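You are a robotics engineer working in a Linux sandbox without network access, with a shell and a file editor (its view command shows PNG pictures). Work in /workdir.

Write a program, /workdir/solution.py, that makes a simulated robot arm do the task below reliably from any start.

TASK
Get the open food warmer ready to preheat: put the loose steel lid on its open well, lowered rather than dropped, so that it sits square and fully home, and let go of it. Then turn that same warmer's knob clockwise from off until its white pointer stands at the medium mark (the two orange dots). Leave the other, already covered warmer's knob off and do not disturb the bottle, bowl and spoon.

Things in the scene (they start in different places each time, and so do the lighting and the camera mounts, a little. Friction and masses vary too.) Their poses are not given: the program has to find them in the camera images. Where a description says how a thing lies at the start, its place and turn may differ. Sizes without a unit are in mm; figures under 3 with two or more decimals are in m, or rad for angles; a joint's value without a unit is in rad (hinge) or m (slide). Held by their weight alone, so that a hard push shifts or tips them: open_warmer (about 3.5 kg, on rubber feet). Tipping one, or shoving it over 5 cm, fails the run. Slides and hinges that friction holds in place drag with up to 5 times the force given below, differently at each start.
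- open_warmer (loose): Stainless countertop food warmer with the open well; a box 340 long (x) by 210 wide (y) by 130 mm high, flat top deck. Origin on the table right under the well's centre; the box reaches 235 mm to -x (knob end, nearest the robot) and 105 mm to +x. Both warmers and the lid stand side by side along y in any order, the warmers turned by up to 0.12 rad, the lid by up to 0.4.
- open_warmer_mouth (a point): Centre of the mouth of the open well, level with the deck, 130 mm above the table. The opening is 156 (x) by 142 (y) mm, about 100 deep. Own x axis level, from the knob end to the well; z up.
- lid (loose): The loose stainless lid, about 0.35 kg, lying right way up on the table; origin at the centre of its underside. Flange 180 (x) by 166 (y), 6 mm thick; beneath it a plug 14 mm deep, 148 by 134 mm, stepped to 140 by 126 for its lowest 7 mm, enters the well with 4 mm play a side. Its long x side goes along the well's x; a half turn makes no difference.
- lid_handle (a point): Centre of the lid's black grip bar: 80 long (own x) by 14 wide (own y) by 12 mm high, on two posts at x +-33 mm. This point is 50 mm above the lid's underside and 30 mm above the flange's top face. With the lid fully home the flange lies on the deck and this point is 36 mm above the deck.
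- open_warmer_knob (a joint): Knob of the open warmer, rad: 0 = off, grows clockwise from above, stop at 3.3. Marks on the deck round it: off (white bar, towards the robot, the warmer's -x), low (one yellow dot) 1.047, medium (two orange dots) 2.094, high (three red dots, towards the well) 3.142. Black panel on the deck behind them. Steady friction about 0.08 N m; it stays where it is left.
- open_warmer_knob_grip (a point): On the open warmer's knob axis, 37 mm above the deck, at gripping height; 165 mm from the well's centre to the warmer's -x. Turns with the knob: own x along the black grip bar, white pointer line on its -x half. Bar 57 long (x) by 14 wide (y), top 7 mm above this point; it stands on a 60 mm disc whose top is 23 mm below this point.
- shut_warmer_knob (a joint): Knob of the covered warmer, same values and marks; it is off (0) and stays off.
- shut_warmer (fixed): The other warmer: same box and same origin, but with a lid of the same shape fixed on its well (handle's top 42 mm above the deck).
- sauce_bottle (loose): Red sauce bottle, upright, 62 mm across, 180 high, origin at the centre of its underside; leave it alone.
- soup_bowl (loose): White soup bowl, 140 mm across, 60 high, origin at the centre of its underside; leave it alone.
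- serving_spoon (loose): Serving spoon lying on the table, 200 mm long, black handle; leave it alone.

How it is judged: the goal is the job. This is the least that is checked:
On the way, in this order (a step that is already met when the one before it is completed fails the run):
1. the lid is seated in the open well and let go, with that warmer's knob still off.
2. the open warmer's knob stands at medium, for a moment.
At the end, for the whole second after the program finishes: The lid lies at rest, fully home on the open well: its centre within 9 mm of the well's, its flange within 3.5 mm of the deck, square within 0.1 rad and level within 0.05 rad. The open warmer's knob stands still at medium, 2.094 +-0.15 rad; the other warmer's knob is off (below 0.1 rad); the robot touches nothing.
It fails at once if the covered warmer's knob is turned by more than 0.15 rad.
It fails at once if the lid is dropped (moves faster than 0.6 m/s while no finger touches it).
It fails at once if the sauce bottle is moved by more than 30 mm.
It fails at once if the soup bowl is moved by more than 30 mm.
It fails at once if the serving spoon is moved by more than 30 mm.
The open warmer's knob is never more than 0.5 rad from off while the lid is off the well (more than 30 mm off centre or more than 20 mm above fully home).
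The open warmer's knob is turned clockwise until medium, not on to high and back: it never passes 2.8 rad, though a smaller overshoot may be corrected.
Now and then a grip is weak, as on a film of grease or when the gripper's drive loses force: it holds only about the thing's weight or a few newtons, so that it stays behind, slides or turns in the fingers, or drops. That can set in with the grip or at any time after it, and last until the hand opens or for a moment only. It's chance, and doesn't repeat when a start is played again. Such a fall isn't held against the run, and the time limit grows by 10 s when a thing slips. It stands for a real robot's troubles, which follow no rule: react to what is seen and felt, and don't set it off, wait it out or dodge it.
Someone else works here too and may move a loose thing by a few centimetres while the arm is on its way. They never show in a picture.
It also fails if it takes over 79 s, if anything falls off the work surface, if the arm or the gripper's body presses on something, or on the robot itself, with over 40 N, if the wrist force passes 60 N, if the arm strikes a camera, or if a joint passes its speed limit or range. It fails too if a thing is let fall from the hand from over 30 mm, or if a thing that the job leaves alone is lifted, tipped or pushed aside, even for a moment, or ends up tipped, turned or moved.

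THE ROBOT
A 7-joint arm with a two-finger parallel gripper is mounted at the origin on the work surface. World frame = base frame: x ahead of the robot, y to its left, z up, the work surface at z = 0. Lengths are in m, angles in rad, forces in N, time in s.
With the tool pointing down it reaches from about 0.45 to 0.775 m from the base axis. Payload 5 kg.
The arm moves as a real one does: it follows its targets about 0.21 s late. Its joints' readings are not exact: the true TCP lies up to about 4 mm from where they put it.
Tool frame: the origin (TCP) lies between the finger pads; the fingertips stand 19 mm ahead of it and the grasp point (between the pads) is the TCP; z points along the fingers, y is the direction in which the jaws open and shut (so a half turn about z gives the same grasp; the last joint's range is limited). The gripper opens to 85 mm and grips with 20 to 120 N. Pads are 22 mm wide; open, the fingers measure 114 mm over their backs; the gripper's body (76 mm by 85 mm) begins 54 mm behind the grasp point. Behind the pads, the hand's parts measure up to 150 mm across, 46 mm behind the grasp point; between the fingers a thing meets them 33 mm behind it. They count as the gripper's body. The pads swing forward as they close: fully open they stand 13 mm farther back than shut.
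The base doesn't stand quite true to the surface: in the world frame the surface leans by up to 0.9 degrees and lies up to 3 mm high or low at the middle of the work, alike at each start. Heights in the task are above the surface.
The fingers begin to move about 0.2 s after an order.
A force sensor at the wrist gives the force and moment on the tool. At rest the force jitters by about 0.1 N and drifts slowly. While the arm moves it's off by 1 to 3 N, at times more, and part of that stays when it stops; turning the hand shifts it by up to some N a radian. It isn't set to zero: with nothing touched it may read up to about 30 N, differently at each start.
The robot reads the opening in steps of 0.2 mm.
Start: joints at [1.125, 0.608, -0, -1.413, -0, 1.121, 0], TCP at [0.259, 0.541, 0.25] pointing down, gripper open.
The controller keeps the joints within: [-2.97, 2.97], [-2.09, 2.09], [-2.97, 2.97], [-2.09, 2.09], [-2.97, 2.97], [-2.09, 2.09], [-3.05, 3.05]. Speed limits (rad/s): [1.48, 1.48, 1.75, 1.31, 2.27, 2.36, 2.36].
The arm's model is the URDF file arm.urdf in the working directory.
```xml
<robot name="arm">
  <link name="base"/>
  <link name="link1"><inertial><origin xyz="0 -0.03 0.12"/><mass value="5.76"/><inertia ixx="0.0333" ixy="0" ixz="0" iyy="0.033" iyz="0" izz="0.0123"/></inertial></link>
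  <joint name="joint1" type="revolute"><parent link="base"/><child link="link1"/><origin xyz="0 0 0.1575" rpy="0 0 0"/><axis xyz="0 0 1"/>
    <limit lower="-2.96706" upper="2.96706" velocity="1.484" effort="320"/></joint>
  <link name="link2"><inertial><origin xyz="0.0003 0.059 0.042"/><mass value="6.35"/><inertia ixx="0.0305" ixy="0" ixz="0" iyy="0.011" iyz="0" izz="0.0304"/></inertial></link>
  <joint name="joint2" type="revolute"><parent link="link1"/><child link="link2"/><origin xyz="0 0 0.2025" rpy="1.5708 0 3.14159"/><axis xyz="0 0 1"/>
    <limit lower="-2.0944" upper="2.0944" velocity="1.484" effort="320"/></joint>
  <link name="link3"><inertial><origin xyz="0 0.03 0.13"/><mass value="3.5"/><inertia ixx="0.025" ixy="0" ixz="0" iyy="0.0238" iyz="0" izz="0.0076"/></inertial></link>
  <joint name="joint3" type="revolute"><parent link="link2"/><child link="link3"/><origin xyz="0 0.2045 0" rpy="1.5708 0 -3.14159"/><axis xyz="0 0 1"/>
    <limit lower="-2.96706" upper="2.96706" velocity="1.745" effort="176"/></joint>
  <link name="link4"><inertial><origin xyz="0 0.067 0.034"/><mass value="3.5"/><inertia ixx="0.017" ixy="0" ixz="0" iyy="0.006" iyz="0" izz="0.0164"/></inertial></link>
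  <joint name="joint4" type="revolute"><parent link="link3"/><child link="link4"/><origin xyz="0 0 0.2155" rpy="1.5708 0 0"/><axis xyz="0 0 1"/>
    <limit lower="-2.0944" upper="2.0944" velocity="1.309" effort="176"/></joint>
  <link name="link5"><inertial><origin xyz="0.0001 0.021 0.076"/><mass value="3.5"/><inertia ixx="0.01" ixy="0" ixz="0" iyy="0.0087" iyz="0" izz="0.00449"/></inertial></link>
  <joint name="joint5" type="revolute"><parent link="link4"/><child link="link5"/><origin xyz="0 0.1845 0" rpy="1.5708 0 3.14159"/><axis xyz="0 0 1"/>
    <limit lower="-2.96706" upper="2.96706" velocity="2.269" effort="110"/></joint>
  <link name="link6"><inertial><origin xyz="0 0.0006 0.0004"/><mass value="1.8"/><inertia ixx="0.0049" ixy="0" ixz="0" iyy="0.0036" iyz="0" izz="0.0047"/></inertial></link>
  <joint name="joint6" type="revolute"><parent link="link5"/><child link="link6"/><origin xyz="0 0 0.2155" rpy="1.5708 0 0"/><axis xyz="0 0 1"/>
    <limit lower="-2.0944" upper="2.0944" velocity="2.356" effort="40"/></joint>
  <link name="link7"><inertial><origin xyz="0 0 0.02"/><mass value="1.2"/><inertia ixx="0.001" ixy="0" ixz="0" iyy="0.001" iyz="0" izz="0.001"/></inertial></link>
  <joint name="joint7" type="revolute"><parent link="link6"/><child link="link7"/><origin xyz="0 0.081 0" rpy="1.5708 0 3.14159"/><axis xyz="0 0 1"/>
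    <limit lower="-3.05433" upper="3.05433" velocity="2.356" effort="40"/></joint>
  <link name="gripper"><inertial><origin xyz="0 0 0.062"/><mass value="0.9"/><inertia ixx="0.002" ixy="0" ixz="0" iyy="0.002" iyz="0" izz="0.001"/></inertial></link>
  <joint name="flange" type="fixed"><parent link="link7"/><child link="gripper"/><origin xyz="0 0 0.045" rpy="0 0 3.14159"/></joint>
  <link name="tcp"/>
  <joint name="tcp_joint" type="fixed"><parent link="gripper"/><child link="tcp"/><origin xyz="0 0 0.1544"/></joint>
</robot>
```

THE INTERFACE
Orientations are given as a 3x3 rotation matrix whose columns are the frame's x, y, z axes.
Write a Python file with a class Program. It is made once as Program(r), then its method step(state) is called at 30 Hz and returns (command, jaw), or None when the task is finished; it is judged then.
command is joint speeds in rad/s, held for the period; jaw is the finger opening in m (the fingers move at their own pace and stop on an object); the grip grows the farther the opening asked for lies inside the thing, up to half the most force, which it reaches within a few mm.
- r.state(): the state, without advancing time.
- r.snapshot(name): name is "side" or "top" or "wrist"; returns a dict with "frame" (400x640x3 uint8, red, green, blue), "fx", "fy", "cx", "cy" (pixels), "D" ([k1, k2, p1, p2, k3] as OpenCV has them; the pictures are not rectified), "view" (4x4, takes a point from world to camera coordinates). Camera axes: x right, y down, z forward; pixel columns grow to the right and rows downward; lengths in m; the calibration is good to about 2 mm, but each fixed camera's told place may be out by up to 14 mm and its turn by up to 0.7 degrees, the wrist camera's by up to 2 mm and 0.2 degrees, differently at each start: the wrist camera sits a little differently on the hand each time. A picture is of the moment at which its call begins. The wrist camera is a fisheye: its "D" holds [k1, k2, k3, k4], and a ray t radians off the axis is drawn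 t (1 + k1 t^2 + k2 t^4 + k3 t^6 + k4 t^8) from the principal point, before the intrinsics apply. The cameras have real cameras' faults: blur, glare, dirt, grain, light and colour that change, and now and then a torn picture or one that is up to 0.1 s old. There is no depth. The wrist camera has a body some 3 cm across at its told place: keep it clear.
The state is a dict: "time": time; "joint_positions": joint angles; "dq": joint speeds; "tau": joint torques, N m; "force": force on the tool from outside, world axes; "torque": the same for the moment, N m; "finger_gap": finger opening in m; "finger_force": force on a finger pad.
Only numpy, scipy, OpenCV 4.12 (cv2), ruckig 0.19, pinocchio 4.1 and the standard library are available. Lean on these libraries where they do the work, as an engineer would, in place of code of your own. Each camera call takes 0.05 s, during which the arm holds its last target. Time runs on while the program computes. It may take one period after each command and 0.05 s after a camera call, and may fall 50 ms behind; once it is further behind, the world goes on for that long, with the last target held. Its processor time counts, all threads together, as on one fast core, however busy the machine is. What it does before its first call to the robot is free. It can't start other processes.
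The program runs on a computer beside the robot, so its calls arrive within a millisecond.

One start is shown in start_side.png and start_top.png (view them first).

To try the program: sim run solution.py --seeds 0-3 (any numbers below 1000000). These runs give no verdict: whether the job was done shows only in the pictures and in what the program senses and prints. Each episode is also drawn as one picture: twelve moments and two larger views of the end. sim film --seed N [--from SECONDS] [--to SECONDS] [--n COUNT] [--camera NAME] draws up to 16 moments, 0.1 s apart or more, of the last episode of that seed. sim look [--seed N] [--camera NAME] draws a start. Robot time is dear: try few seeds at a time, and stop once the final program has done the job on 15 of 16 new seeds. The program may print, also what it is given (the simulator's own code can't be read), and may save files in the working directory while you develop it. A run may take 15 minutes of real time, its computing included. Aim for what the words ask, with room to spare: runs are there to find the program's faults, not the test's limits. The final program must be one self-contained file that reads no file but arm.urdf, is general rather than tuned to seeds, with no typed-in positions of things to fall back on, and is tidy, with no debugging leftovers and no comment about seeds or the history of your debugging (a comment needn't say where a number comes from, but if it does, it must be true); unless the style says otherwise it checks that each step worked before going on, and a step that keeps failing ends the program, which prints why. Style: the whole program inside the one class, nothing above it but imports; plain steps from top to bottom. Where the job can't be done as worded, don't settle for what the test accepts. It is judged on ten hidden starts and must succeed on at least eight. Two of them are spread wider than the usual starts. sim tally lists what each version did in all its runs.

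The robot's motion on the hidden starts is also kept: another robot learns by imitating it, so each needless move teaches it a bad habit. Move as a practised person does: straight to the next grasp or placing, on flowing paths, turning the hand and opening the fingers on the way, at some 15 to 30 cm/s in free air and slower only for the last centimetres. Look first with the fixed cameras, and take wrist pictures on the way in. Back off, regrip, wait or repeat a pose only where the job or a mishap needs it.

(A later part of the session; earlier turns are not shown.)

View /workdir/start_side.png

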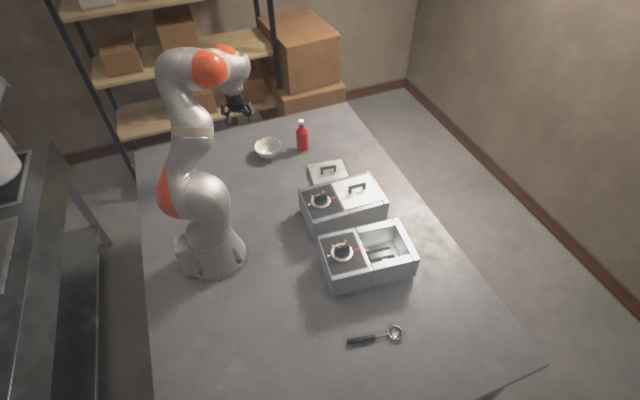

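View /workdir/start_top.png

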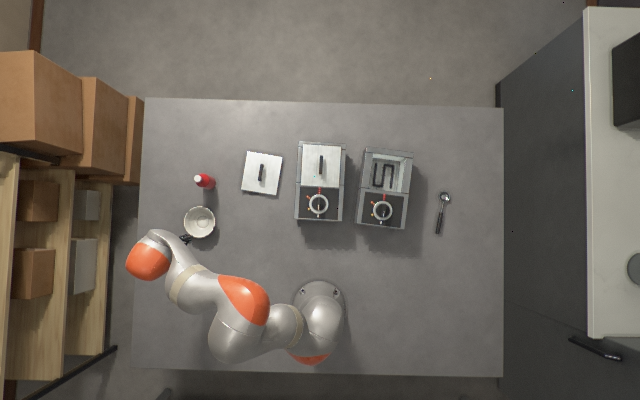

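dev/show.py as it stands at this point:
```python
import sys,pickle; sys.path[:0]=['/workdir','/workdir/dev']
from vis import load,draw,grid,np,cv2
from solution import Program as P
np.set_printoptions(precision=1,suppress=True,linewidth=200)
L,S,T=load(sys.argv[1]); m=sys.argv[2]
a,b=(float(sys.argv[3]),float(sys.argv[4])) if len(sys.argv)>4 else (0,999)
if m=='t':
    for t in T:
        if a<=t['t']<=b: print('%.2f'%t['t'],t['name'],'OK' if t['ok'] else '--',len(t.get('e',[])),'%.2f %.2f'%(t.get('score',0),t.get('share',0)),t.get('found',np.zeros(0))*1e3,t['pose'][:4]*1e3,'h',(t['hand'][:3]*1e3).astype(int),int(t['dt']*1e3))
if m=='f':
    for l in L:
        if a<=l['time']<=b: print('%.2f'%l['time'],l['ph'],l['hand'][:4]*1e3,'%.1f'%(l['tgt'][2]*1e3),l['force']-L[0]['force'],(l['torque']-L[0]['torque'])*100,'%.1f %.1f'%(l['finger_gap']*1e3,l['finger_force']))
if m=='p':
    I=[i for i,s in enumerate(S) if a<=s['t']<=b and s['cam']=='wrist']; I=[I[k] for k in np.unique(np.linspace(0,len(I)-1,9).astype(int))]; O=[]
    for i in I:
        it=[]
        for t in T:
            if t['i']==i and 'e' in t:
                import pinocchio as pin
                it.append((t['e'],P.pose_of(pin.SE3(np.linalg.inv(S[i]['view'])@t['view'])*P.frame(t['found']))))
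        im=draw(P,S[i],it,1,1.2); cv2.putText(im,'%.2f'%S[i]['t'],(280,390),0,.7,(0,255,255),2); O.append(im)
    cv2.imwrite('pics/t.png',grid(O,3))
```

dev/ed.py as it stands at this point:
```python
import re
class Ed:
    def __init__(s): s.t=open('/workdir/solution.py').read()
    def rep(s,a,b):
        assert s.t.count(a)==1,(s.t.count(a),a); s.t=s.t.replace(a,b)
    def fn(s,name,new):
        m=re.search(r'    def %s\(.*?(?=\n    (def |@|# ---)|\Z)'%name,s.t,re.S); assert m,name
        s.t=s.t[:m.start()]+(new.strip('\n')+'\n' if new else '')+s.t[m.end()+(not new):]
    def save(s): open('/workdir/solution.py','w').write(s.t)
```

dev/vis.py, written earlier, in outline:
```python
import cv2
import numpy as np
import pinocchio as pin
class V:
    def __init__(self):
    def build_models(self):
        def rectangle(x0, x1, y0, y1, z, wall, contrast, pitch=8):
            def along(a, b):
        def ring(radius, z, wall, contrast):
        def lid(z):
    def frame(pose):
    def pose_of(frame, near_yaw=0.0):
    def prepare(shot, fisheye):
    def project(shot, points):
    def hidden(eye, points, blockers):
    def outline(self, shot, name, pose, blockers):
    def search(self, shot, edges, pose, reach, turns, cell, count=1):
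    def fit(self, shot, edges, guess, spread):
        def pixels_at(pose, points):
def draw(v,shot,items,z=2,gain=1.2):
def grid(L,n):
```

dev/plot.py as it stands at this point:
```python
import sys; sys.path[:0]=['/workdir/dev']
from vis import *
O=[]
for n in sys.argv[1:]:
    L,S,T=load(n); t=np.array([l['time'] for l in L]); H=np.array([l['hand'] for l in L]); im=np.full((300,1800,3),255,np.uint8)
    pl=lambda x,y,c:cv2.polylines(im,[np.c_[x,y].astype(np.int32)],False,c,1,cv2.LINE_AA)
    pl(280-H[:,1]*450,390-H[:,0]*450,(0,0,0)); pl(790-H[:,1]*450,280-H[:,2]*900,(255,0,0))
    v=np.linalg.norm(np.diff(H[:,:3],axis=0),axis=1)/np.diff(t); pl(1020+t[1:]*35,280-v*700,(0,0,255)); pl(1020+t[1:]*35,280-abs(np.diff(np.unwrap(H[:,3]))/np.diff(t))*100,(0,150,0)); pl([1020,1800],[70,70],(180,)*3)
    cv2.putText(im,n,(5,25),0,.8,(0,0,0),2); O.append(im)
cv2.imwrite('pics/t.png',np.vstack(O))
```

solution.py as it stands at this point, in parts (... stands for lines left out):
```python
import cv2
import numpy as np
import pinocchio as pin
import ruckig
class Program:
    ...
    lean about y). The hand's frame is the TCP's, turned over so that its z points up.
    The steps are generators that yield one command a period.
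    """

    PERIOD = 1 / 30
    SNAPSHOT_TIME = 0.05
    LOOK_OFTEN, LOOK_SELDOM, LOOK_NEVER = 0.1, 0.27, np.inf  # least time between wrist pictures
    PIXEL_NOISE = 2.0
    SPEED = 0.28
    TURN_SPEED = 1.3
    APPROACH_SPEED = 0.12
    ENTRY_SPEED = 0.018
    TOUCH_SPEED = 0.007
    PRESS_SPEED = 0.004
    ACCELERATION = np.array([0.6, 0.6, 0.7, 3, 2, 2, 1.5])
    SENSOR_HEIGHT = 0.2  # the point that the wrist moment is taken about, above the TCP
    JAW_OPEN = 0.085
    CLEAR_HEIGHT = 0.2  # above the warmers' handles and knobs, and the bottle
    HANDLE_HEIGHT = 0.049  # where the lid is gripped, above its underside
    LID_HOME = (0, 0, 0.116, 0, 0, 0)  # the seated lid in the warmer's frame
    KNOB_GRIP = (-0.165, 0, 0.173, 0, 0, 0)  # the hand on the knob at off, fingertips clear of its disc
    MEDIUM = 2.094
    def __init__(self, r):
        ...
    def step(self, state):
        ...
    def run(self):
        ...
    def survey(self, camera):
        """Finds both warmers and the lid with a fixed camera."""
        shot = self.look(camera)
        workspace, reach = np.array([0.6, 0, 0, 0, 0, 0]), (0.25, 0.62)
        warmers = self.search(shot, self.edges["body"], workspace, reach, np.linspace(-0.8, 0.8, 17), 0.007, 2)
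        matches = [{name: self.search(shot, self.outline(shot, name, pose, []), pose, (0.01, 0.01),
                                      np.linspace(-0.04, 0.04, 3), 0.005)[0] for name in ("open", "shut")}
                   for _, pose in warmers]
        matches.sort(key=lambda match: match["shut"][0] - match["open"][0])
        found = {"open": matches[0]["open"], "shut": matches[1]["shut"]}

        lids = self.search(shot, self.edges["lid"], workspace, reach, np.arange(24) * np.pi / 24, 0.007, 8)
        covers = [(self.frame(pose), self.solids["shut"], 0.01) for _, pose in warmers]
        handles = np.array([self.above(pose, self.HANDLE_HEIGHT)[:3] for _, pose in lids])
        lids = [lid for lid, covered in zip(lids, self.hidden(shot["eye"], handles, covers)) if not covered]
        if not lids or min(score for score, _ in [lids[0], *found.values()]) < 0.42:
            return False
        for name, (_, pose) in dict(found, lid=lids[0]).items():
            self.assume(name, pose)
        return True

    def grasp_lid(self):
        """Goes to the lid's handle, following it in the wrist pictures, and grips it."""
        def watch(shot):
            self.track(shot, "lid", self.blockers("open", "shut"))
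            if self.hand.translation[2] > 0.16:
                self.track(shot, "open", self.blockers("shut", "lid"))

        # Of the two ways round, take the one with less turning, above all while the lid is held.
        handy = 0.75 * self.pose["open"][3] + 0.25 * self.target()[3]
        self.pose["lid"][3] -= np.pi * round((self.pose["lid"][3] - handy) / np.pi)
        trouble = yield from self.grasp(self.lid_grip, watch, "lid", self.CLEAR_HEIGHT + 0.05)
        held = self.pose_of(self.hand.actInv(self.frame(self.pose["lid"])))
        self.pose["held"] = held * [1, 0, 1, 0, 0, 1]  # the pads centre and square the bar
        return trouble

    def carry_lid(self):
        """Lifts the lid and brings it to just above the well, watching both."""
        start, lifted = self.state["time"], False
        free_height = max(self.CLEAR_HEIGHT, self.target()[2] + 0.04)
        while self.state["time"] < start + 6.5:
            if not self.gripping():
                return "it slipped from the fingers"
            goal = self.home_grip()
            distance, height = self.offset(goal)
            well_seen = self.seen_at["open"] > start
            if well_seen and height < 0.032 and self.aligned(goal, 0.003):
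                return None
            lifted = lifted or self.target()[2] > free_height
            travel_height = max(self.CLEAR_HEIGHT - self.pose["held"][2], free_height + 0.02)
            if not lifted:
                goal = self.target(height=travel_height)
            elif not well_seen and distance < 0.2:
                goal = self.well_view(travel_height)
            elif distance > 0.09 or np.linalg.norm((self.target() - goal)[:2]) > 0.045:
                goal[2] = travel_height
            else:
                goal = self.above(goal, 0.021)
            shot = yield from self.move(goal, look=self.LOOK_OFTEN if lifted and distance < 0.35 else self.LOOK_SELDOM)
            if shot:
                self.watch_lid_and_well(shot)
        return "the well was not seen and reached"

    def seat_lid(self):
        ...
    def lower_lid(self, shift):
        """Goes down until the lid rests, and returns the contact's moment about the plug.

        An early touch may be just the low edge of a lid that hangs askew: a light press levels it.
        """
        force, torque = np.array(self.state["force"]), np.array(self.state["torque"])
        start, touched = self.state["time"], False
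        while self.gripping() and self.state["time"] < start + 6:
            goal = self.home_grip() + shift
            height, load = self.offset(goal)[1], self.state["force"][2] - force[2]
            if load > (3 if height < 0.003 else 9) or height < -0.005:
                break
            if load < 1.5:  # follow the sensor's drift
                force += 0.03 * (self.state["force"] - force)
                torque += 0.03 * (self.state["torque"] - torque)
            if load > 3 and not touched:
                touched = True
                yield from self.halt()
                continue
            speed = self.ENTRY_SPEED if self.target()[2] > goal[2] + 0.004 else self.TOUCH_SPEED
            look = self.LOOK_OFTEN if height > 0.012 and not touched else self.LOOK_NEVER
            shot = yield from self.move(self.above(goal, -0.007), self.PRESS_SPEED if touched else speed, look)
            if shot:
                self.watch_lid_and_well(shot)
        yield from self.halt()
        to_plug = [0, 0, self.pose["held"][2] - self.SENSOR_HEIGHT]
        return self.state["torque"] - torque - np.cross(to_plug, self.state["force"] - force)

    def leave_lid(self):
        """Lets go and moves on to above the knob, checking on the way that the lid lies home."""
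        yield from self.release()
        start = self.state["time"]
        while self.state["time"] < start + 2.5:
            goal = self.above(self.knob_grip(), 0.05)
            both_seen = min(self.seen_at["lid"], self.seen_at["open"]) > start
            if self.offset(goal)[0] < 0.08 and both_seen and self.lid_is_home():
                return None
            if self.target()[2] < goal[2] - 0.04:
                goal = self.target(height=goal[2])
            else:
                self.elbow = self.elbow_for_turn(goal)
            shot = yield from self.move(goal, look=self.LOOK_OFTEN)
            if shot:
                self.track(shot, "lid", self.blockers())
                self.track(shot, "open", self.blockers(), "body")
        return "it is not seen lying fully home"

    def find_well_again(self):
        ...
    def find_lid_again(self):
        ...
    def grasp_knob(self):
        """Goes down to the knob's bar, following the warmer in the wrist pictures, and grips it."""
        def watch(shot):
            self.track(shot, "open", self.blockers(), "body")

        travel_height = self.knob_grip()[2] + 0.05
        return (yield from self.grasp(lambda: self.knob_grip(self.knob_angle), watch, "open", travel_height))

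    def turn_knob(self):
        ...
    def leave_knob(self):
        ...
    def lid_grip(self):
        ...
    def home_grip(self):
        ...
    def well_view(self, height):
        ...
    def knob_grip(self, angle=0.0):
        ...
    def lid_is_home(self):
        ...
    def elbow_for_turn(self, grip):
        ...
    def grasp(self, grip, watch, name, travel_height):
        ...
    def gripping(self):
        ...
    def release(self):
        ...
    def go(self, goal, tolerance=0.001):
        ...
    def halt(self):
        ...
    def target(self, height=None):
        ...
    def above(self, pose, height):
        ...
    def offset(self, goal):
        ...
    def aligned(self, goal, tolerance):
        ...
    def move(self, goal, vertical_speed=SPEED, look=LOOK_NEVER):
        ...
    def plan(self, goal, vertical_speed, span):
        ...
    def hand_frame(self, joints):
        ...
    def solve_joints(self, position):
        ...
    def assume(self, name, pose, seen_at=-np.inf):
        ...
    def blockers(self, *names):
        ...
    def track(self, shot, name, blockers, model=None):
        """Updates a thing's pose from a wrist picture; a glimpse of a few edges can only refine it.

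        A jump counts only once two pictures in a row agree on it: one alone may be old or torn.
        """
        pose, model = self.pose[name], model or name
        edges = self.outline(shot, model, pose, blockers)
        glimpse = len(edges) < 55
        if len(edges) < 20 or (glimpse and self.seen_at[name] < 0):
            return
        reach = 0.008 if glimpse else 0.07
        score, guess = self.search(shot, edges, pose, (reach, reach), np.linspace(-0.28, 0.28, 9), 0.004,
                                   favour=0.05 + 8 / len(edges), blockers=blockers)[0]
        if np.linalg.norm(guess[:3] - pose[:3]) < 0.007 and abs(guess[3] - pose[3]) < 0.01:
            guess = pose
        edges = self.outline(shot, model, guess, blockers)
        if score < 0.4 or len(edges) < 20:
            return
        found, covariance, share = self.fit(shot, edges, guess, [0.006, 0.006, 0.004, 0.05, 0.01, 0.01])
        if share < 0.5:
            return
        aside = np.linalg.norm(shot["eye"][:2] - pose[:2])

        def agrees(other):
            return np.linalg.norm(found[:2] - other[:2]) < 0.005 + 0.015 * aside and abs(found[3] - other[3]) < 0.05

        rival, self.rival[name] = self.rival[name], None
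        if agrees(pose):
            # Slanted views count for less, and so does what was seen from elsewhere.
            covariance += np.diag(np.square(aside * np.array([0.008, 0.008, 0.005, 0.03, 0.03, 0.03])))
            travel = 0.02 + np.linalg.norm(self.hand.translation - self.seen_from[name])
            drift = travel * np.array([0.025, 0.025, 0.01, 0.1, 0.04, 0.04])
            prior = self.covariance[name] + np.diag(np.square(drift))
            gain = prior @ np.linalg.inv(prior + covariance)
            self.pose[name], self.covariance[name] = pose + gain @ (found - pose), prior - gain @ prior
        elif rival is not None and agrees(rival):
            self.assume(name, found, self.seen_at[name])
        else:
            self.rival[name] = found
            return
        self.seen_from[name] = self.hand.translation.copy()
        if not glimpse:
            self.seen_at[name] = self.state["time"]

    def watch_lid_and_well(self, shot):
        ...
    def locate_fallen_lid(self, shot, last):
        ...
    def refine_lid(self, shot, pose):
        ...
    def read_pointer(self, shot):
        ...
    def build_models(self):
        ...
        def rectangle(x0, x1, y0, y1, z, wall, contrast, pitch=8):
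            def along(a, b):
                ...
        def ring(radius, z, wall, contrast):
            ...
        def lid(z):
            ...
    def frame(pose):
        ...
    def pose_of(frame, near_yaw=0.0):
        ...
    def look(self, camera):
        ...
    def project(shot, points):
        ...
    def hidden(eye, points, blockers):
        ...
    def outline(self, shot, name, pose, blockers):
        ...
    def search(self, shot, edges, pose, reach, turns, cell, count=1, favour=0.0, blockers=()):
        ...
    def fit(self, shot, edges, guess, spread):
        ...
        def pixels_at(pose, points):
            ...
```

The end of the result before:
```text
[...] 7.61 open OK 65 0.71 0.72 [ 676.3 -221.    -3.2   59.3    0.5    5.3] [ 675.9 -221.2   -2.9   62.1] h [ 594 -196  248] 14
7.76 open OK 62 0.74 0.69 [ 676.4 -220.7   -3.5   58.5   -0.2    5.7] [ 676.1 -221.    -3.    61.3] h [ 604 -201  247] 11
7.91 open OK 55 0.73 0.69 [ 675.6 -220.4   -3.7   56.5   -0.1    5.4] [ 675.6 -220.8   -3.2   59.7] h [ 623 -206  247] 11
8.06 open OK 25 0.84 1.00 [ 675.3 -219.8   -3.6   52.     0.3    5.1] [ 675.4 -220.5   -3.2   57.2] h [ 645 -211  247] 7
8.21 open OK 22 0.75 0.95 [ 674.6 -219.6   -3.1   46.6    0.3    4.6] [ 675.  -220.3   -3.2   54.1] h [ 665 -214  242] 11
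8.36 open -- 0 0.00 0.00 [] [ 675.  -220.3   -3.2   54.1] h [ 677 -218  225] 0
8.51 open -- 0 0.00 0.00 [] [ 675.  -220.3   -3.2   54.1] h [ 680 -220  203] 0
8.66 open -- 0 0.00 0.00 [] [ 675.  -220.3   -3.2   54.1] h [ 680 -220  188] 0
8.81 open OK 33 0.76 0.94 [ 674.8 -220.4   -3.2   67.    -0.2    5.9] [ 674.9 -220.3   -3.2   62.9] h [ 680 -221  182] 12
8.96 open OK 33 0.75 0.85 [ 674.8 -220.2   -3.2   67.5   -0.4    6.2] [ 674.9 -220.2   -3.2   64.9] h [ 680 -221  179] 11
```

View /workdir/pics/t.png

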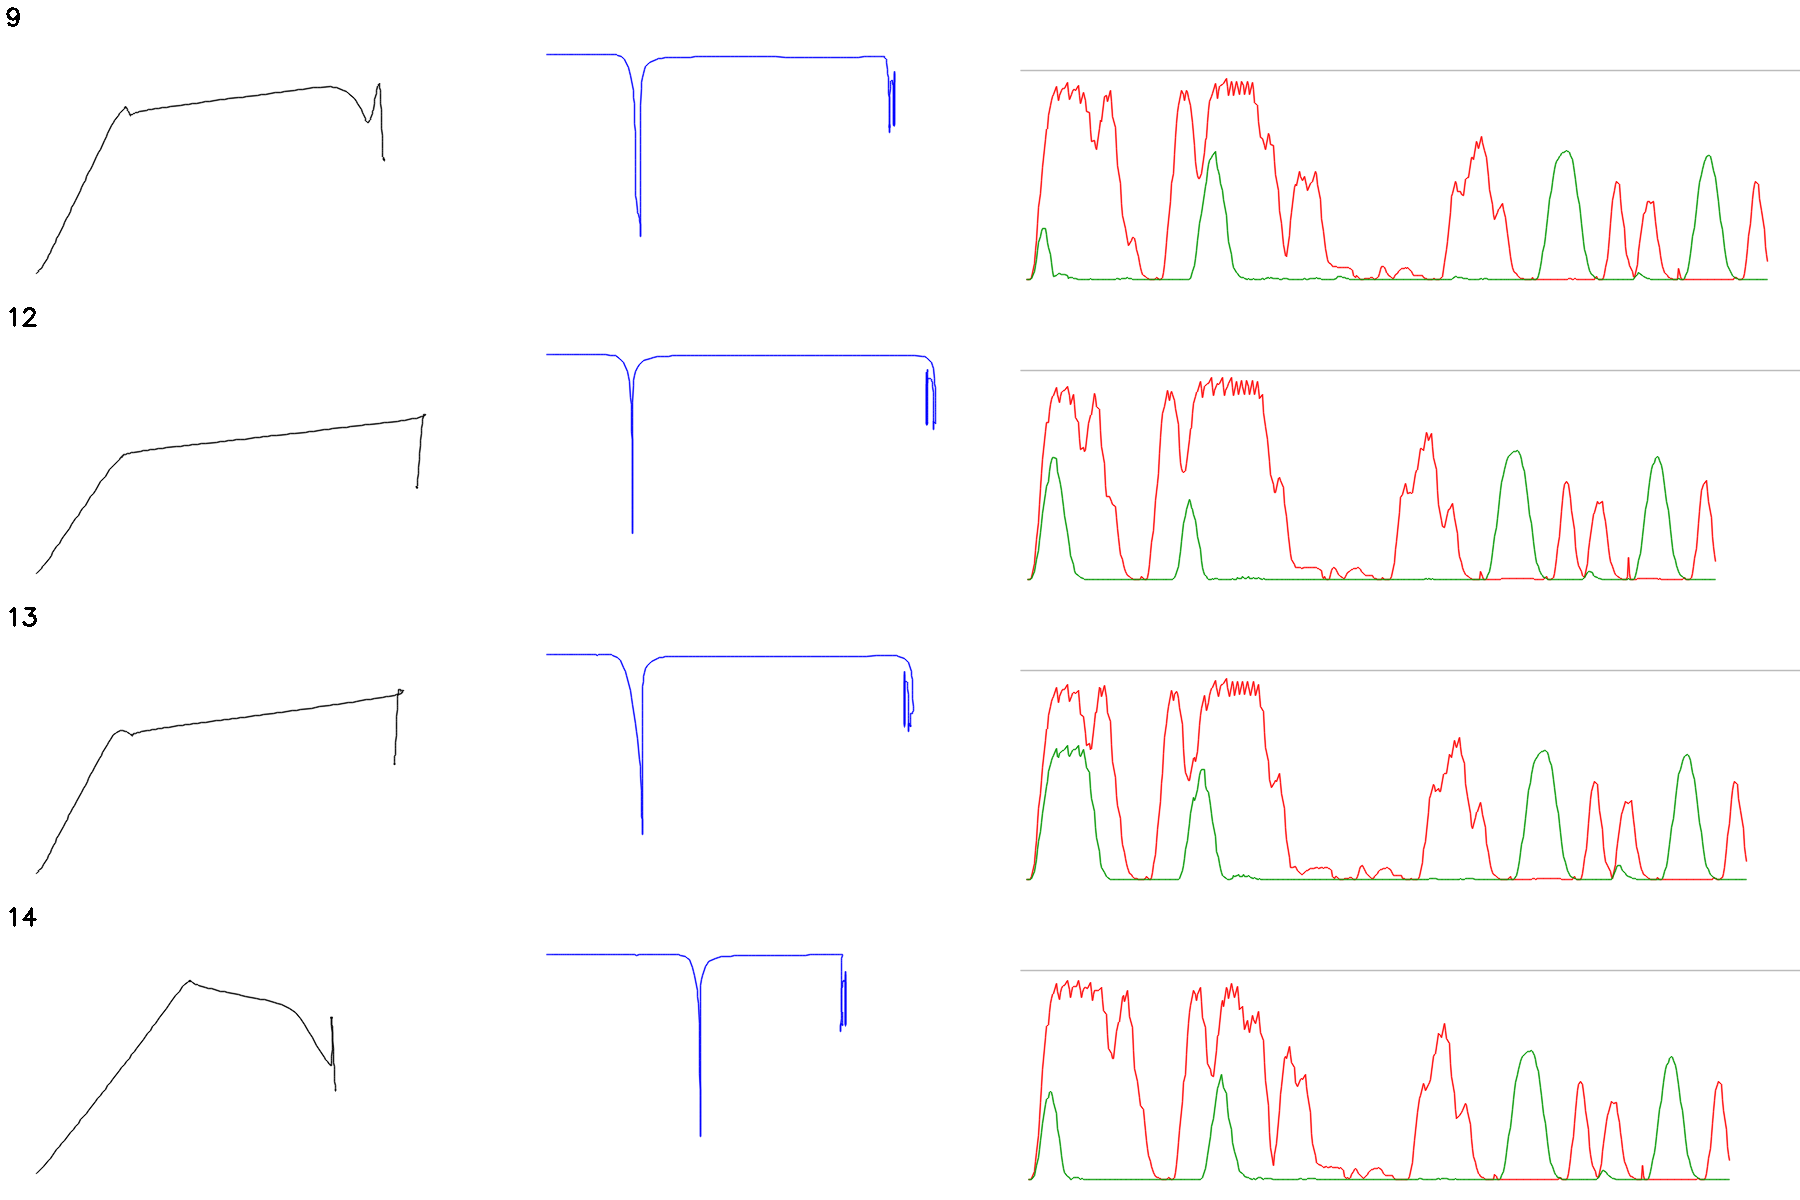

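```bash
cd /workdir; python3 dev/show.py 14 t 0 8.4 | grep open; python3 dev/show.py 9 t 0 4;python3 dev/show.py 14 p 5.2 6.7; mv pics/t.png pics/s.png;  python3 dev/show.py 9 p 5.7 7.1
```

View /workdir/pics/t.png

View /workdir/pics/s.png

```text
0.33 open -- 0 0.00 0.00 [] [612.  -97.5   0.  100. ] h [258 541 250] 0
0.65 open -- 0 0.00 0.00 [] [612.  -97.5   0.  100. ] h [274 526 250] 0
0.97 open OK 101 0.51 0.91 [ 604.  -103.    -0.2   89.1    9.8    0.8] [ 608.  -100.1   -0.    95.3] h [332 479 250] 11
1.28 open -- 106 0.58 0.85 [ 609.9 -115.9   -1.2   91.3    6.3    1.8] [ 608.  -100.1   -0.    95.3] h [399 425 250] 19
1.60 open OK 80 0.52 0.66 [ 602.7 -104.1    0.9   83.     6.7   -1. ] [ 604.5 -102.7    0.5   88.4] h [468 371 250] 11
1.92 open OK 52 0.57 0.67 [ 603.1 -104.4    1.3   77.1    4.6   -1.2] [ 603.7 -103.7    0.8   82.7] h [537 318 250] 12
2.23 open -- 0 0.00 0.00 [] [ 603.7 -103.7    0.8   82.7] h [606 266 250] 0
2.38 open -- 0 0.00 0.00 [] [ 603.7 -103.7    0.8   82.7] h [637 243 249] 0
2.53 open -- 0 0.00 0.00 [] [ 603.7 -103.7    0.8   82.7] h [663 223 244] 0
2.68 open -- 0 0.00 0.00 [] [ 603.7 -103.7    0.8   82.7] h [679 211 227] 0
2.83 open -- 0 0.00 0.00 [] [ 603.7 -103.7    0.8   82.7] h [684 203 195] 0
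5.22 open -- 0 0.00 0.00 [] [ 603.7 -103.7    0.8   82.7] h [687 199 198] 0
5.37 open -- 0 0.00 0.00 [] [ 603.7 -103.7    0.8   82.7] h [683 195 227] 0
5.52 open -- 0 0.00 0.00 [] [ 603.7 -103.7    0.8   82.7] h [676 180 242] 0
5.67 open OK 20 0.51 0.65 [ 607.3 -103.4    0.5   81.4    3.8    0.6] [ 606.7 -103.5    0.6   81. ] h [668 152 247] 8
5.82 open OK 52 0.68 0.67 [ 605.9 -105.1    1.9   70.5    3.9   -0.4] [ 606.3 -105.     1.4   74.9] h [660 115 249] 11
5.97 open OK 54 0.71 0.74 [ 605.9 -107.4    1.7   79.     3.8    0.2] [ 606.1 -106.4    1.6   76.1] h [652  75 249] 7
6.12 open OK 40 0.73 0.70 [ 604.8 -107.4    2.2   72.8    3.6   -0. ] [ 605.3 -107.1    1.7   74.3] h [644  35 249] 7
6.27 open OK 34 0.72 0.82 [ 604.1 -108.2    2.1   78.2    4.1   -0.3] [ 604.7 -107.8    1.8   74. ] h [634  -3 249] 10
6.42 open -- 0 0.00 0.00 [] [ 604.7 -107.8    1.8   74. ] h [616 -33 249] 0
6.57 open OK 38 0.83 0.95 [ 603.5 -107.7    1.6   86.2    4.3    1.3] [ 603.7 -107.7    1.7   82.1] h [590 -54 250] 6
6.72 open OK 48 0.86 0.90 [ 605.  -108.2   -1.1   71.3    4.5    2.7] [ 604.5 -108.3    0.6   76.4] h [560 -71 250] 7
6.87 open OK 63 0.86 0.95 [ 605.  -109.    -1.8   75.1    5.2    4. ] [ 604.6 -108.9   -0.6   75.8] h [530 -89 250] 14
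7.02 open OK 79 0.86 0.81 [ 605.5 -109.2   -2.2   73.2    4.7    5. ] [ 605.1 -109.2   -1.2   74.9] h [ 508 -104  250] 11
7.17 open OK 90 0.87 0.87 [ 606.2 -108.9   -2.3   71.4    3.6    5.6] [ 605.7 -108.9   -1.6   74. ] h [ 498 -112  250] 18
7.32 open OK 89 0.88 0.85 [ 607.  -108.6   -2.5   73.1    3.4    6.1] [ 606.3 -108.7   -1.8   73.8] h [ 502 -114  250] 19
7.47 open OK 69 0.87 0.87 [ 607.2 -108.2   -2.5   72.4    4.7    6.5] [ 606.9 -108.4   -2.    73.7] h [ 518 -115  250] 15
7.62 open OK 59 0.85 0.85 [ 607.2 -108.    -2.4   71.4    4.5    6.6] [ 607.2 -108.1   -2.1   73.1] h [ 545 -115  250] 11
7.77 open OK 46 0.83 0.87 [ 607.3 -107.8   -3.9   66.3    4.4    7.2] [ 607.1 -108.    -2.3   70.6] h [ 572 -115  249] 16
7.92 open OK 23 0.86 1.00 [ 605.1 -109.    -3.2   79.3    4.6    5.7] [ 605.4 -108.3   -2.4   74.3] h [ 593 -115  241] 7
8.07 open OK 21 0.75 1.00 [ 604.5 -108.4   -2.5   77.5    4.5    5.3] [ 604.8 -108.4   -2.4   75.8] h [ 603 -115  222] 11
8.22 open OK 35 0.64 0.97 [ 604.8 -110.    -2.7   77.3    4.4    6.2] [ 604.8 -109.7   -2.6   76.5] h [ 605 -115  201] 11
8.37 open OK 35 0.69 0.97 [ 604.9 -109.8   -3.4   78.     4.7    6.1] [ 604.8 -109.9   -2.8   77.1] h [ 605 -115  189] 7
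0.33 lid -- 134 0.56 0.90 [627.5 339.8   1.  955.6  -3.7   0.3] [649.  350.    0.  916.3] h [258 541 250] 23
0.33 open -- 0 0.00 0.00 [] [ 691.5 -215.     0.    60. ] h [258 541 250] 0
0.64 lid OK 134 0.53 0.66 [626.8 339.3   1.2 951.8  -2.4  -0. ] [626.8 339.3   1.2 951.8] h [278 525 250] 19
0.64 open -- 0 0.00 0.00 [] [ 691.5 -215.     0.    60. ] h [278 525 250] 0
0.96 lid OK 134 0.68 0.81 [628.  341.1  -0.2 962.7  -3.8  -0.7] [627.5 340.9   0.3 960.4] h [344 492 250] 21
0.96 open -- 0 0.25 0.00 [] [ 691.5 -215.     0.    60. ] h [344 492 250] 3
1.27 lid OK 134 0.76 0.85 [627.4 342.   -0.1 962.9  -3.   -1.2] [627.4 341.7   0.1 962.1] h [421 454 250] 23
1.27 open -- 0 0.00 0.00 [] [ 691.5 -215.     0.    60. ] h [421 454 250] 0
1.59 lid OK 124 0.76 0.82 [627.5 342.4  -0.  961.4  -3.4  -2.7] [627.5 342.3   0.  961.6] h [498 417 250] 19
1.59 open -- 0 0.00 0.00 [] [ 691.5 -215.     0.    60. ] h [498 417 250] 0
1.74 lid OK 124 0.83 0.84 [627.6 342.7   0.5 959.4  -3.4  -4. ] [627.6 342.6   0.2 960.5] h [534 399 250] 19
1.74 open -- 0 0.00 0.00 [] [ 691.5 -215.     0.    60. ] h [534 399 250] 0
1.89 lid OK 127 0.86 0.85 [627.7 343.1   0.8 960.6  -2.7  -5. ] [627.6 343.    0.4 960.5] h [569 382 249] 19
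1.89 open -- 0 0.00 0.00 [] [ 691.5 -215.     0.    60. ] h [569 382 249] 0
2.04 lid OK 130 0.90 0.85 [628.7 342.9   0.9 959.9  -2.   -4.5] [628.5 342.9   0.5 960. ] h [599 367 244] 14
2.04 open -- 0 0.00 0.00 [] [ 691.5 -215.     0.    60. ] h [599 367 244] 3
2.19 lid OK 134 0.90 0.82 [629.1 342.8   0.2 960.   -0.4  -3.3] [629.  342.8   0.4 960. ] h [617 353 226] 27
2.19 open -- 0 0.00 0.00 [] [ 691.5 -215.     0.    60. ] h [617 353 226] 0
2.34 lid -- 123 0.73 0.58 [607.8 330.1   8.9 960.5  -3.6  -3.4] [629.  342.8   0.4 960. ] h [625 346 195] 15
2.34 open -- 0 0.00 0.00 [] [ 691.5 -215.     0.    60. ] h [625 346 195] 0
2.49 lid OK 123 0.74 0.87 [611.1 331.9  -8.1 956.    2.8  -4.2] [611.1 331.9  -8.1 956. ] h [628 344 156] 19
2.64 lid OK 97 0.84 0.85 [611.1 331.6  -3.3 962.3  -0.   -7.3] [611.1 331.6  -4.  961.3] h [628 343 117] 19
2.79 lid OK 86 0.92 0.95 [610.3 332.1  -0.1 964.6   5.5  -1.8] [610.6 332.   -1.7 964.5] h [626 341  88] 19
2.94 lid OK 83 0.84 0.72 [610.2 332.1  -0.1 962.2   7.1  -0.3] [610.3 332.1  -0.9 964. ] h [619 337  72] 18
3.09 lid OK 85 0.66 0.75 [610.1 332.2  -0.3 961.3   7.9   0.9] [610.2 332.2  -0.6 963. ] h [613 333  65] 15
```

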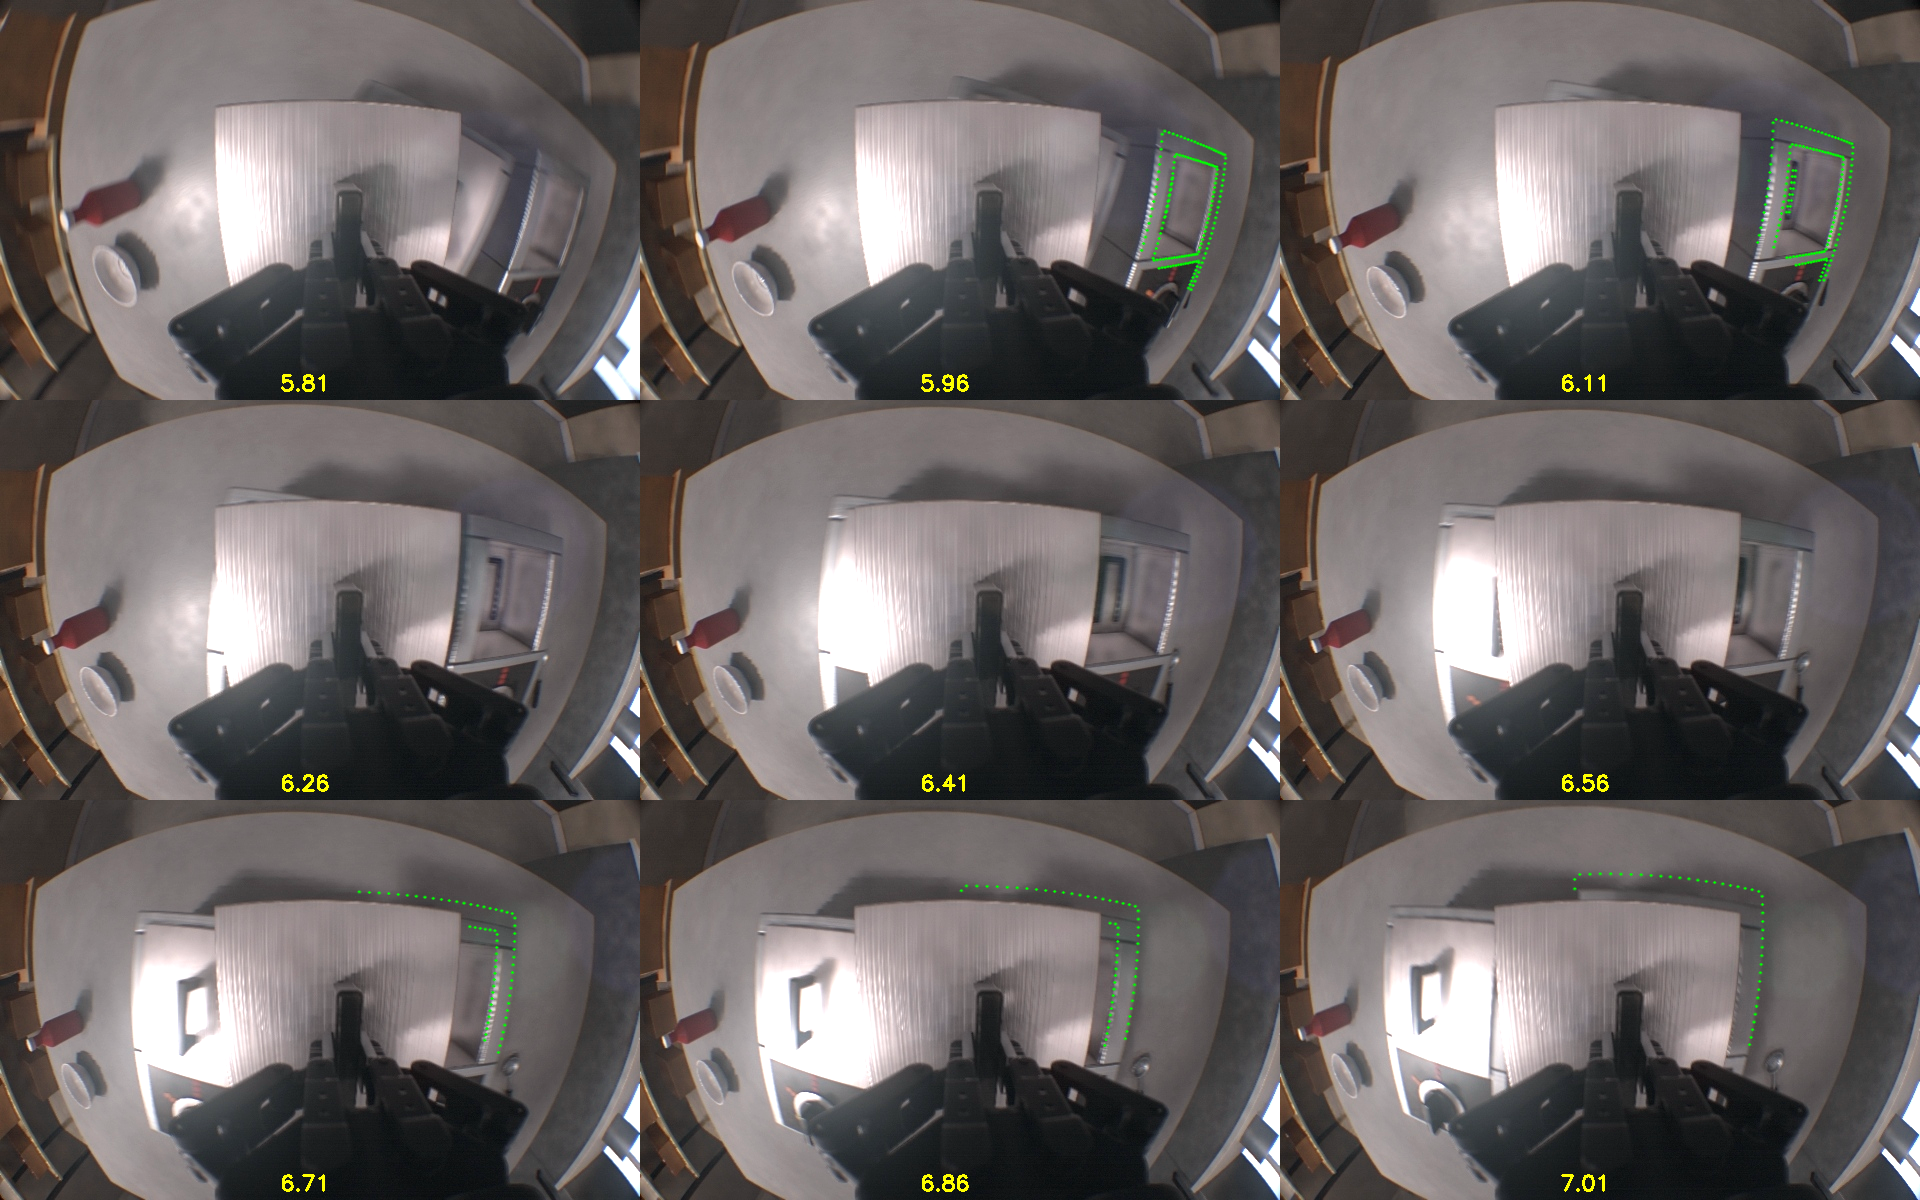

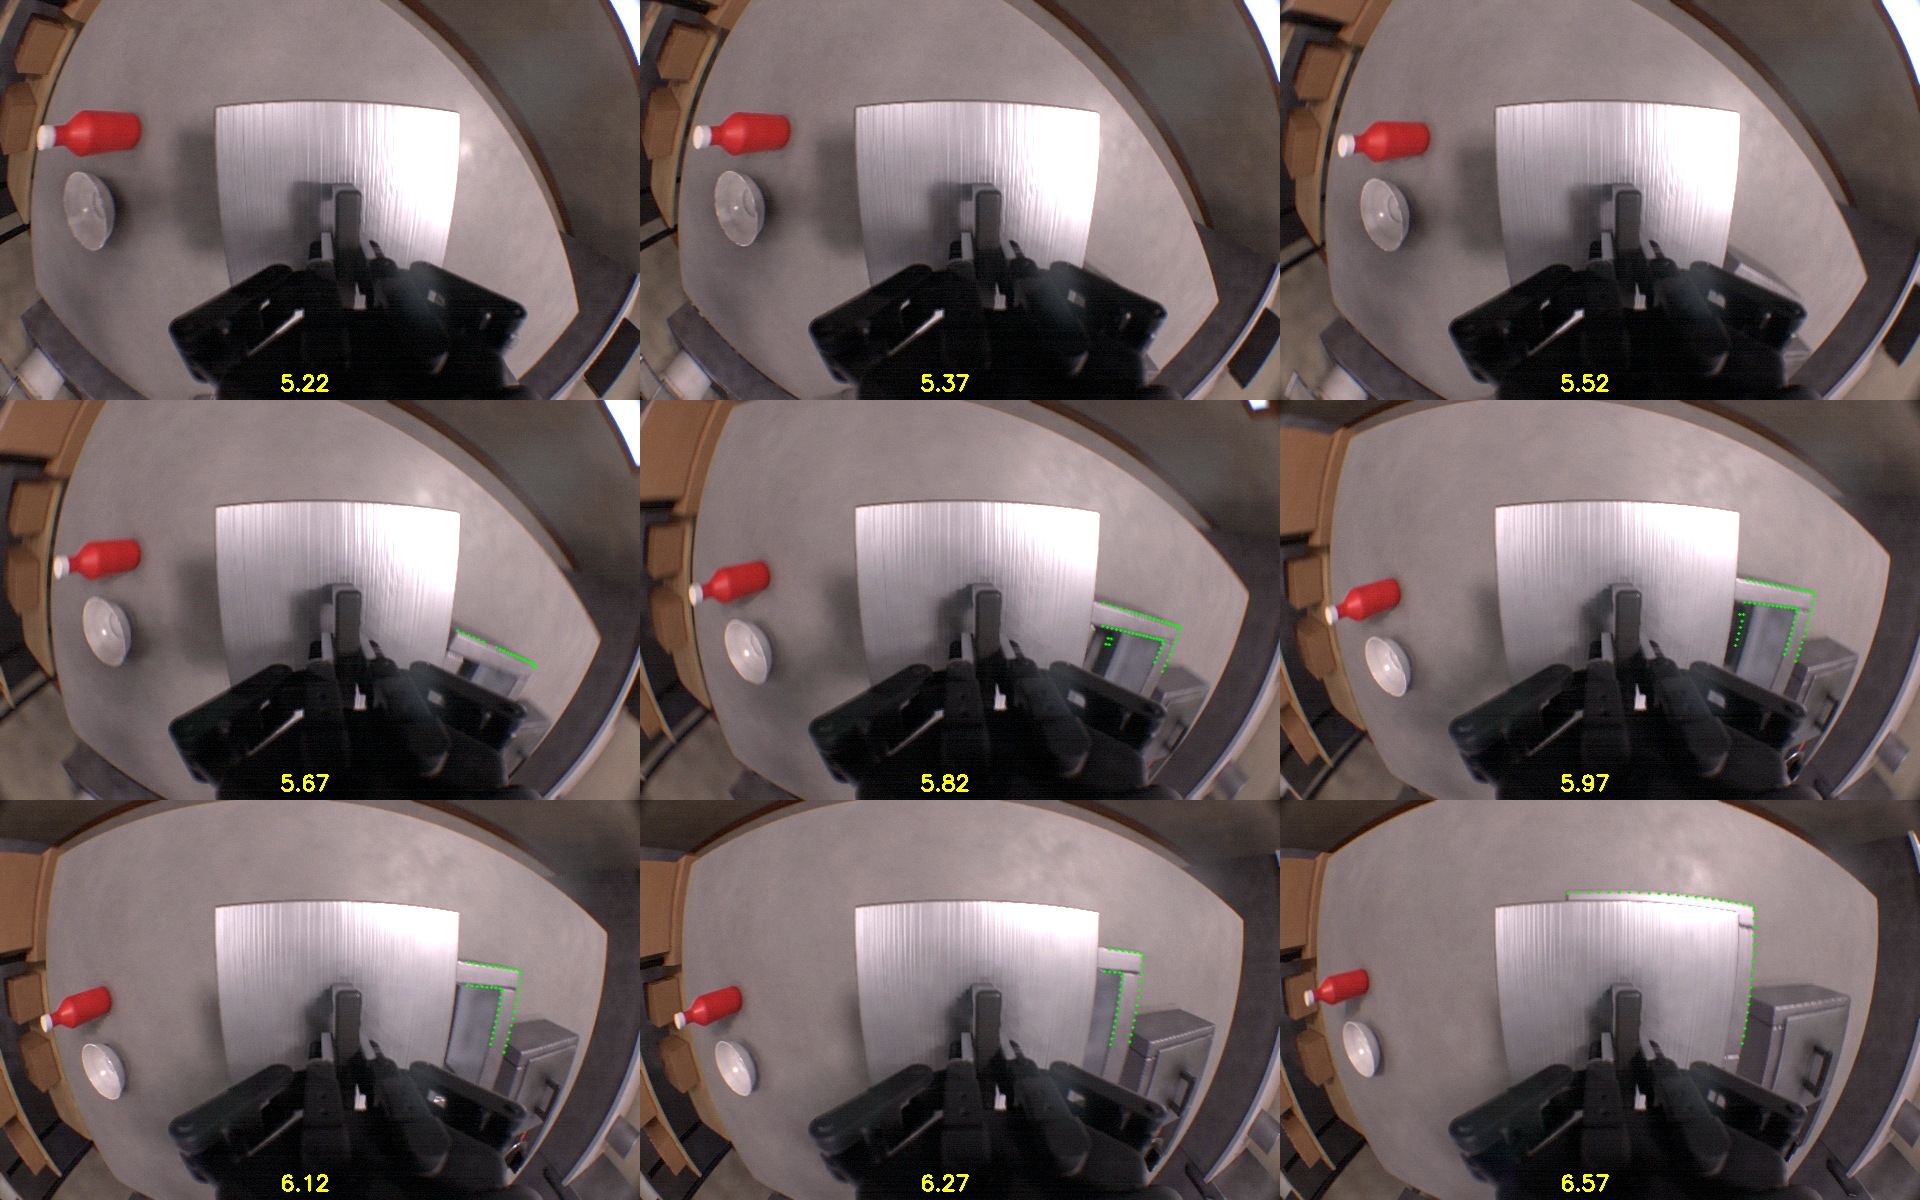

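```bash
cd /workdir; cat > dev/e5.py <<'E'
from ed import Ed
e=Ed()
e.rep('''            self.assume(name, pose)
        return True''','''            spread = [0.005, 0.005, 1e-4, 0.06, 1e-4, 1e-4]
            self.assume(name, self.fit(shot, self.outline(shot, name, pose, []), pose, spread)[0])
        return True''')
e.rep('''        def watch(shot):
            self.track(shot, "lid", self.blockers("open", "shut"))
            if self.hand.translation[2] > 0.16:
                self.track(shot, "open", self.blockers("shut", "lid"))

''','')
e.rep("self.lid_grip, watch,","self.lid_grip, self.watch_lying_lid,")
e.rep('''        def watch(shot):
            self.track(shot, "open", self.blockers(), "body")

''','')
e.rep('''        return (yield from self.grasp(lambda: self.knob_grip(self.knob_angle), watch, "open", travel_height))''','''        return (yield from self.grasp(lambda: self.knob_grip(self.knob_angle), self.watch_warmer, "open",
                                      travel_height))''')
e.t=e.t.replace('self.track(shot, "open", self.blockers(), "body")','self.watch_warmer(shot)').replace("watch_lid_and_well","watch_held_lid")
e.rep('''    def watch_held_lid(''','''    def watch_lying_lid(self, shot):
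        """Updates the poses of the lying lid and of the open warmer."""
        surveyed = self.pose["lid"] if self.seen_at["lid"] < 0 else None
        self.track(shot, "lid", self.blockers("open", "shut"))
        if surveyed is not None and self.seen_at["lid"] >= 0:
            for name in ("open", "shut"):  # the fixed camera errs alike for all three
                if self.seen_at[name] < 0:
                    self.pose[name][:2] += (self.pose["lid"] - surveyed)[:2]
        if self.hand.translation[2] > 0.16:
            self.track(shot, "open", self.blockers("shut", "lid"))

    def watch_warmer(self, shot):
        """Updates the open warmer's pose once the lid hides its well."""
        self.track(shot, "open", self.blockers(), "body")

    def watch_held_lid(''')
e.rep('''        if not glimpse:
''','''        if not glimpse or (len(edges) >= 35 and score > 0.6):
''')
e.rep('''        reach = 0.008 if glimpse else 0.07
''','''        reach = 0.008 if glimpse else 0.07
        favour = 0.05 + 8 / len(edges) if self.seen_at[name] >= 0 else 0.03
''')
e.rep("favour=0.05 + 8 / len(edges), blockers","favour=favour, blockers")
e.rep("0.03 ** 2","self.FAINT_EDGE ** 2"); e.rep("0.04 ** 2","self.FAINT_EDGE ** 2")
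e.rep("    PIXEL_NOISE = 2.0\n","    PIXEL_NOISE = 2.0\n    FAINT_EDGE = 0.03  # the slope of log brightness at which an edge begins to count\n")
e.save()
E
python3 dev/e5.py; cat > dev/t4.py <<'E'
import sys; sys.path[:0]=['/workdir','/workdir/dev']
from vis import load
from solution import *
np.set_printoptions(precision=1,suppress=True,linewidth=200)
class R:
    def state(s): return s.s['st']
    def snapshot(s,n): return s.s
Program.FAINT_EDGE=float(sys.argv[1]); print('floor',sys.argv[1])
for n in sys.argv[2:]:
    L,S,T=load(n); r=R(); r.s=S[0]; p=Program(r); p.survey('top')
    true=[l for l in L if l['ph']=='leave_lid'][25]['pose']['open']; tc=None; marks=''; out=[]
    for s in S[1:]:
        l=[l for l in L if l['time']<s['t']][-1]; r.s=s; p.state=s['st']; p.hand=p.hand_frame(s['st']['joint_positions'])
        if l['ph']=='grasp_lid': p.watch_lying_lid(p.look('wrist'))
        elif l['ph'] in('carry_lid','seat_lid'):
            if tc is None: tc=s['t']; out.append((p.pose['open']-true)[:2]*1e3)
            p.pose['held']=l['pose']['held']; b=p.pose['open']; p.watch_held_lid(p.look('wrist'))
            if len(out)==1 and p.offset(true)[0]<.2: marks+='|'; out.append((p.pose['open']-true)[:2]*1e3)
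            if len(out)==2 and l['ph']=='seat_lid': marks+='|'; out.append((b-true)[:2]*1e3)
            marks+='S' if p.seen_at['open']==s['t'] else 'g' if b is not p.pose['open'] else 'r' if p.rival['open'] is not None else '.'
        elif l['ph']=='leave_lid': break
    print(n,marks.ljust(34),*out,(p.pose['open']-true)[:4]*1e3)
E
for f in 0.03 0.02 0.013; do OPENBLAS_NUM_THREADS=1 python3 dev/t4.py $f 0 2 3 9 11 12 13 14 > /tmp/o$f & done; wait; cat /tmp/o0.0*
```

```text
floor 0.013
0 .........|........|.....           [-7.2 -2.4] [-7.2 -2.4] [-7.2 -2.4] [-7.2 -2.4  0.7 14. ]
2 .....SSSSSS|SSSSg.gg|SSSSS         [ 4.2 -1.7] [ 1.5 -1.5] [-1.7 -0. ] [ -1.1   0.6   0.2 -10.5]
3 ...SSS|SSrrrrrg|gggSSS             [-2.7 -3.1] [-2.3  1.2] [-1.1  1.2] [ -0.7   2.1   0.5 -13.3]
9 .....SSSrSS|SSSSSSSSSSgg..|.ggSS   [-2.4 -2.6] [-0.8 -3.5] [1.6 0.3] [ 1.   0.5 -0.3 -0. ]
11 ...SSS|SSSg...g|gSgSS              [ 1.8 -3.3] [ 0.8 -3.9] [ 0.4 -2.5] [ 0.9 -0.4  0.  14.3]
12 ...SSSSSSSSS|SSSggggg|SSSSg        [-3.3 -3.6] [-0.8 -1.4] [ 0.7 -0.8] [ 1.   0.2  0.1 -1.5]
13 ...SSSSSSrS|SSSSgggSSS|SSSgg       [ -8.2 -29.3] [0.6 2. ] [-0.4 -0.8] [-0.3 -0.4  1.2 -0.2]
14 .......gS|SSSgSSSSSSSSSggg|SSSSS   [ 1.2 -6.1] [ 1.6 -3.7] [ 0.9 -0.1] [ 1.   0.4 -1.2 -4.4]
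floor 0.02
0 .........|........|.....           [-7.  -2.4] [-7.  -2.4] [-7.  -2.4] [-7.  -2.4  0.7 14.1]
2 .....SSSSSS|SSSSg..g|SSSSS         [ 4.3 -1.6] [ 1.5 -1.4] [-1.6  0.1] [ -1.    0.6   0.2 -10.7]
3 ...SSS|SSrrrrrg|gggSSS             [-2.1 -2.4] [-1.1 -0.2] [-1.  -0.1] [ -0.8   0.7   0.5 -15.1]
9 .....SSSrSS|SSgSSSSSSSgg..|.ggSS   [-3.  -2.4] [-0.8 -3.8] [1.4 0.3] [ 1.2  0.2 -0.2  5.8]
11 ...SSS|SSgg...g|ggggS              [ 1.8 -3.4] [ 0.8 -3.9] [ 0.4 -2.4] [ 0.8 -0.3  0.1 14.2]
12 ...SSSSSSSSS|SSSggggg|SSSSg        [-3.3 -3.6] [-0.8 -1.4] [ 0.7 -0.8] [ 1.   0.2  0.1 -1.5]
13 ...SSSSSSSS|SSSSgggSSS|SSSSg       [ -8.3 -23.1] [-1.6 -8.8] [0.9 0.1] [ 0.9  0.3 -0.3  0.3]
14 .......gS|SSSgSSSSSSSSSggg|SSSSS   [ 1.3 -7.6] [ 1.6 -4.2] [ 0.8 -0.1] [ 0.9  0.3 -1.2 -4.8]
floor 0.03
0 .........|........|.....           [-6.8 -2.4] [-6.8 -2.4] [-6.8 -2.4] [-6.8 -2.4  0.7 14.3]
2 .....SSSSSS|SSSSg..g|SSSgS         [ 4.3 -1.4] [ 1.5 -1.3] [-0.7  0.2] [-0.2  0.1  0.1 -0.7]
3 ...SSS|SSrg..gg|SSSSSS             [-0.7 -1.7] [-0.2  2.8] [-0.5  1.2] [-0.3  1.1  1.7 -0.7]
9 .....SSSS.S|SSSSSSSSSSgg..|.ggSS   [-3.2 -2.2] [-1.4  2.8] [ 1.2 -0.4] [ 1.2 -0.7 -0.2  8.3]
11 ...SSS|SSgg...g|ggggg              [ 1.9 -3.3] [ 0.9 -4. ] [-0.1 -0.6] [ 0.3  0.  -0.   0. ]
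12 ...SSSSSSSSS|SSSggggg|SSSSg        [-3.3 -3.6] [-0.8 -1.4] [ 0.7 -0.8] [ 1.   0.2  0.1 -1.4]
13 ...SSSSSSSS|SSSSgggSSS|SSSSg       [ -5.4 -22.1] [-1.3 -8.5] [ 1.2 -0.2] [ 1.2  0.2 -0.3  0.2]
14 .......gS|SSSgSSSSSSSSSggg|ggggS   [ 1.3 -7.6] [ 1.6 -4.1] [0.8 0. ] [ 0.9  0.3 -1.1 -4.9]
```

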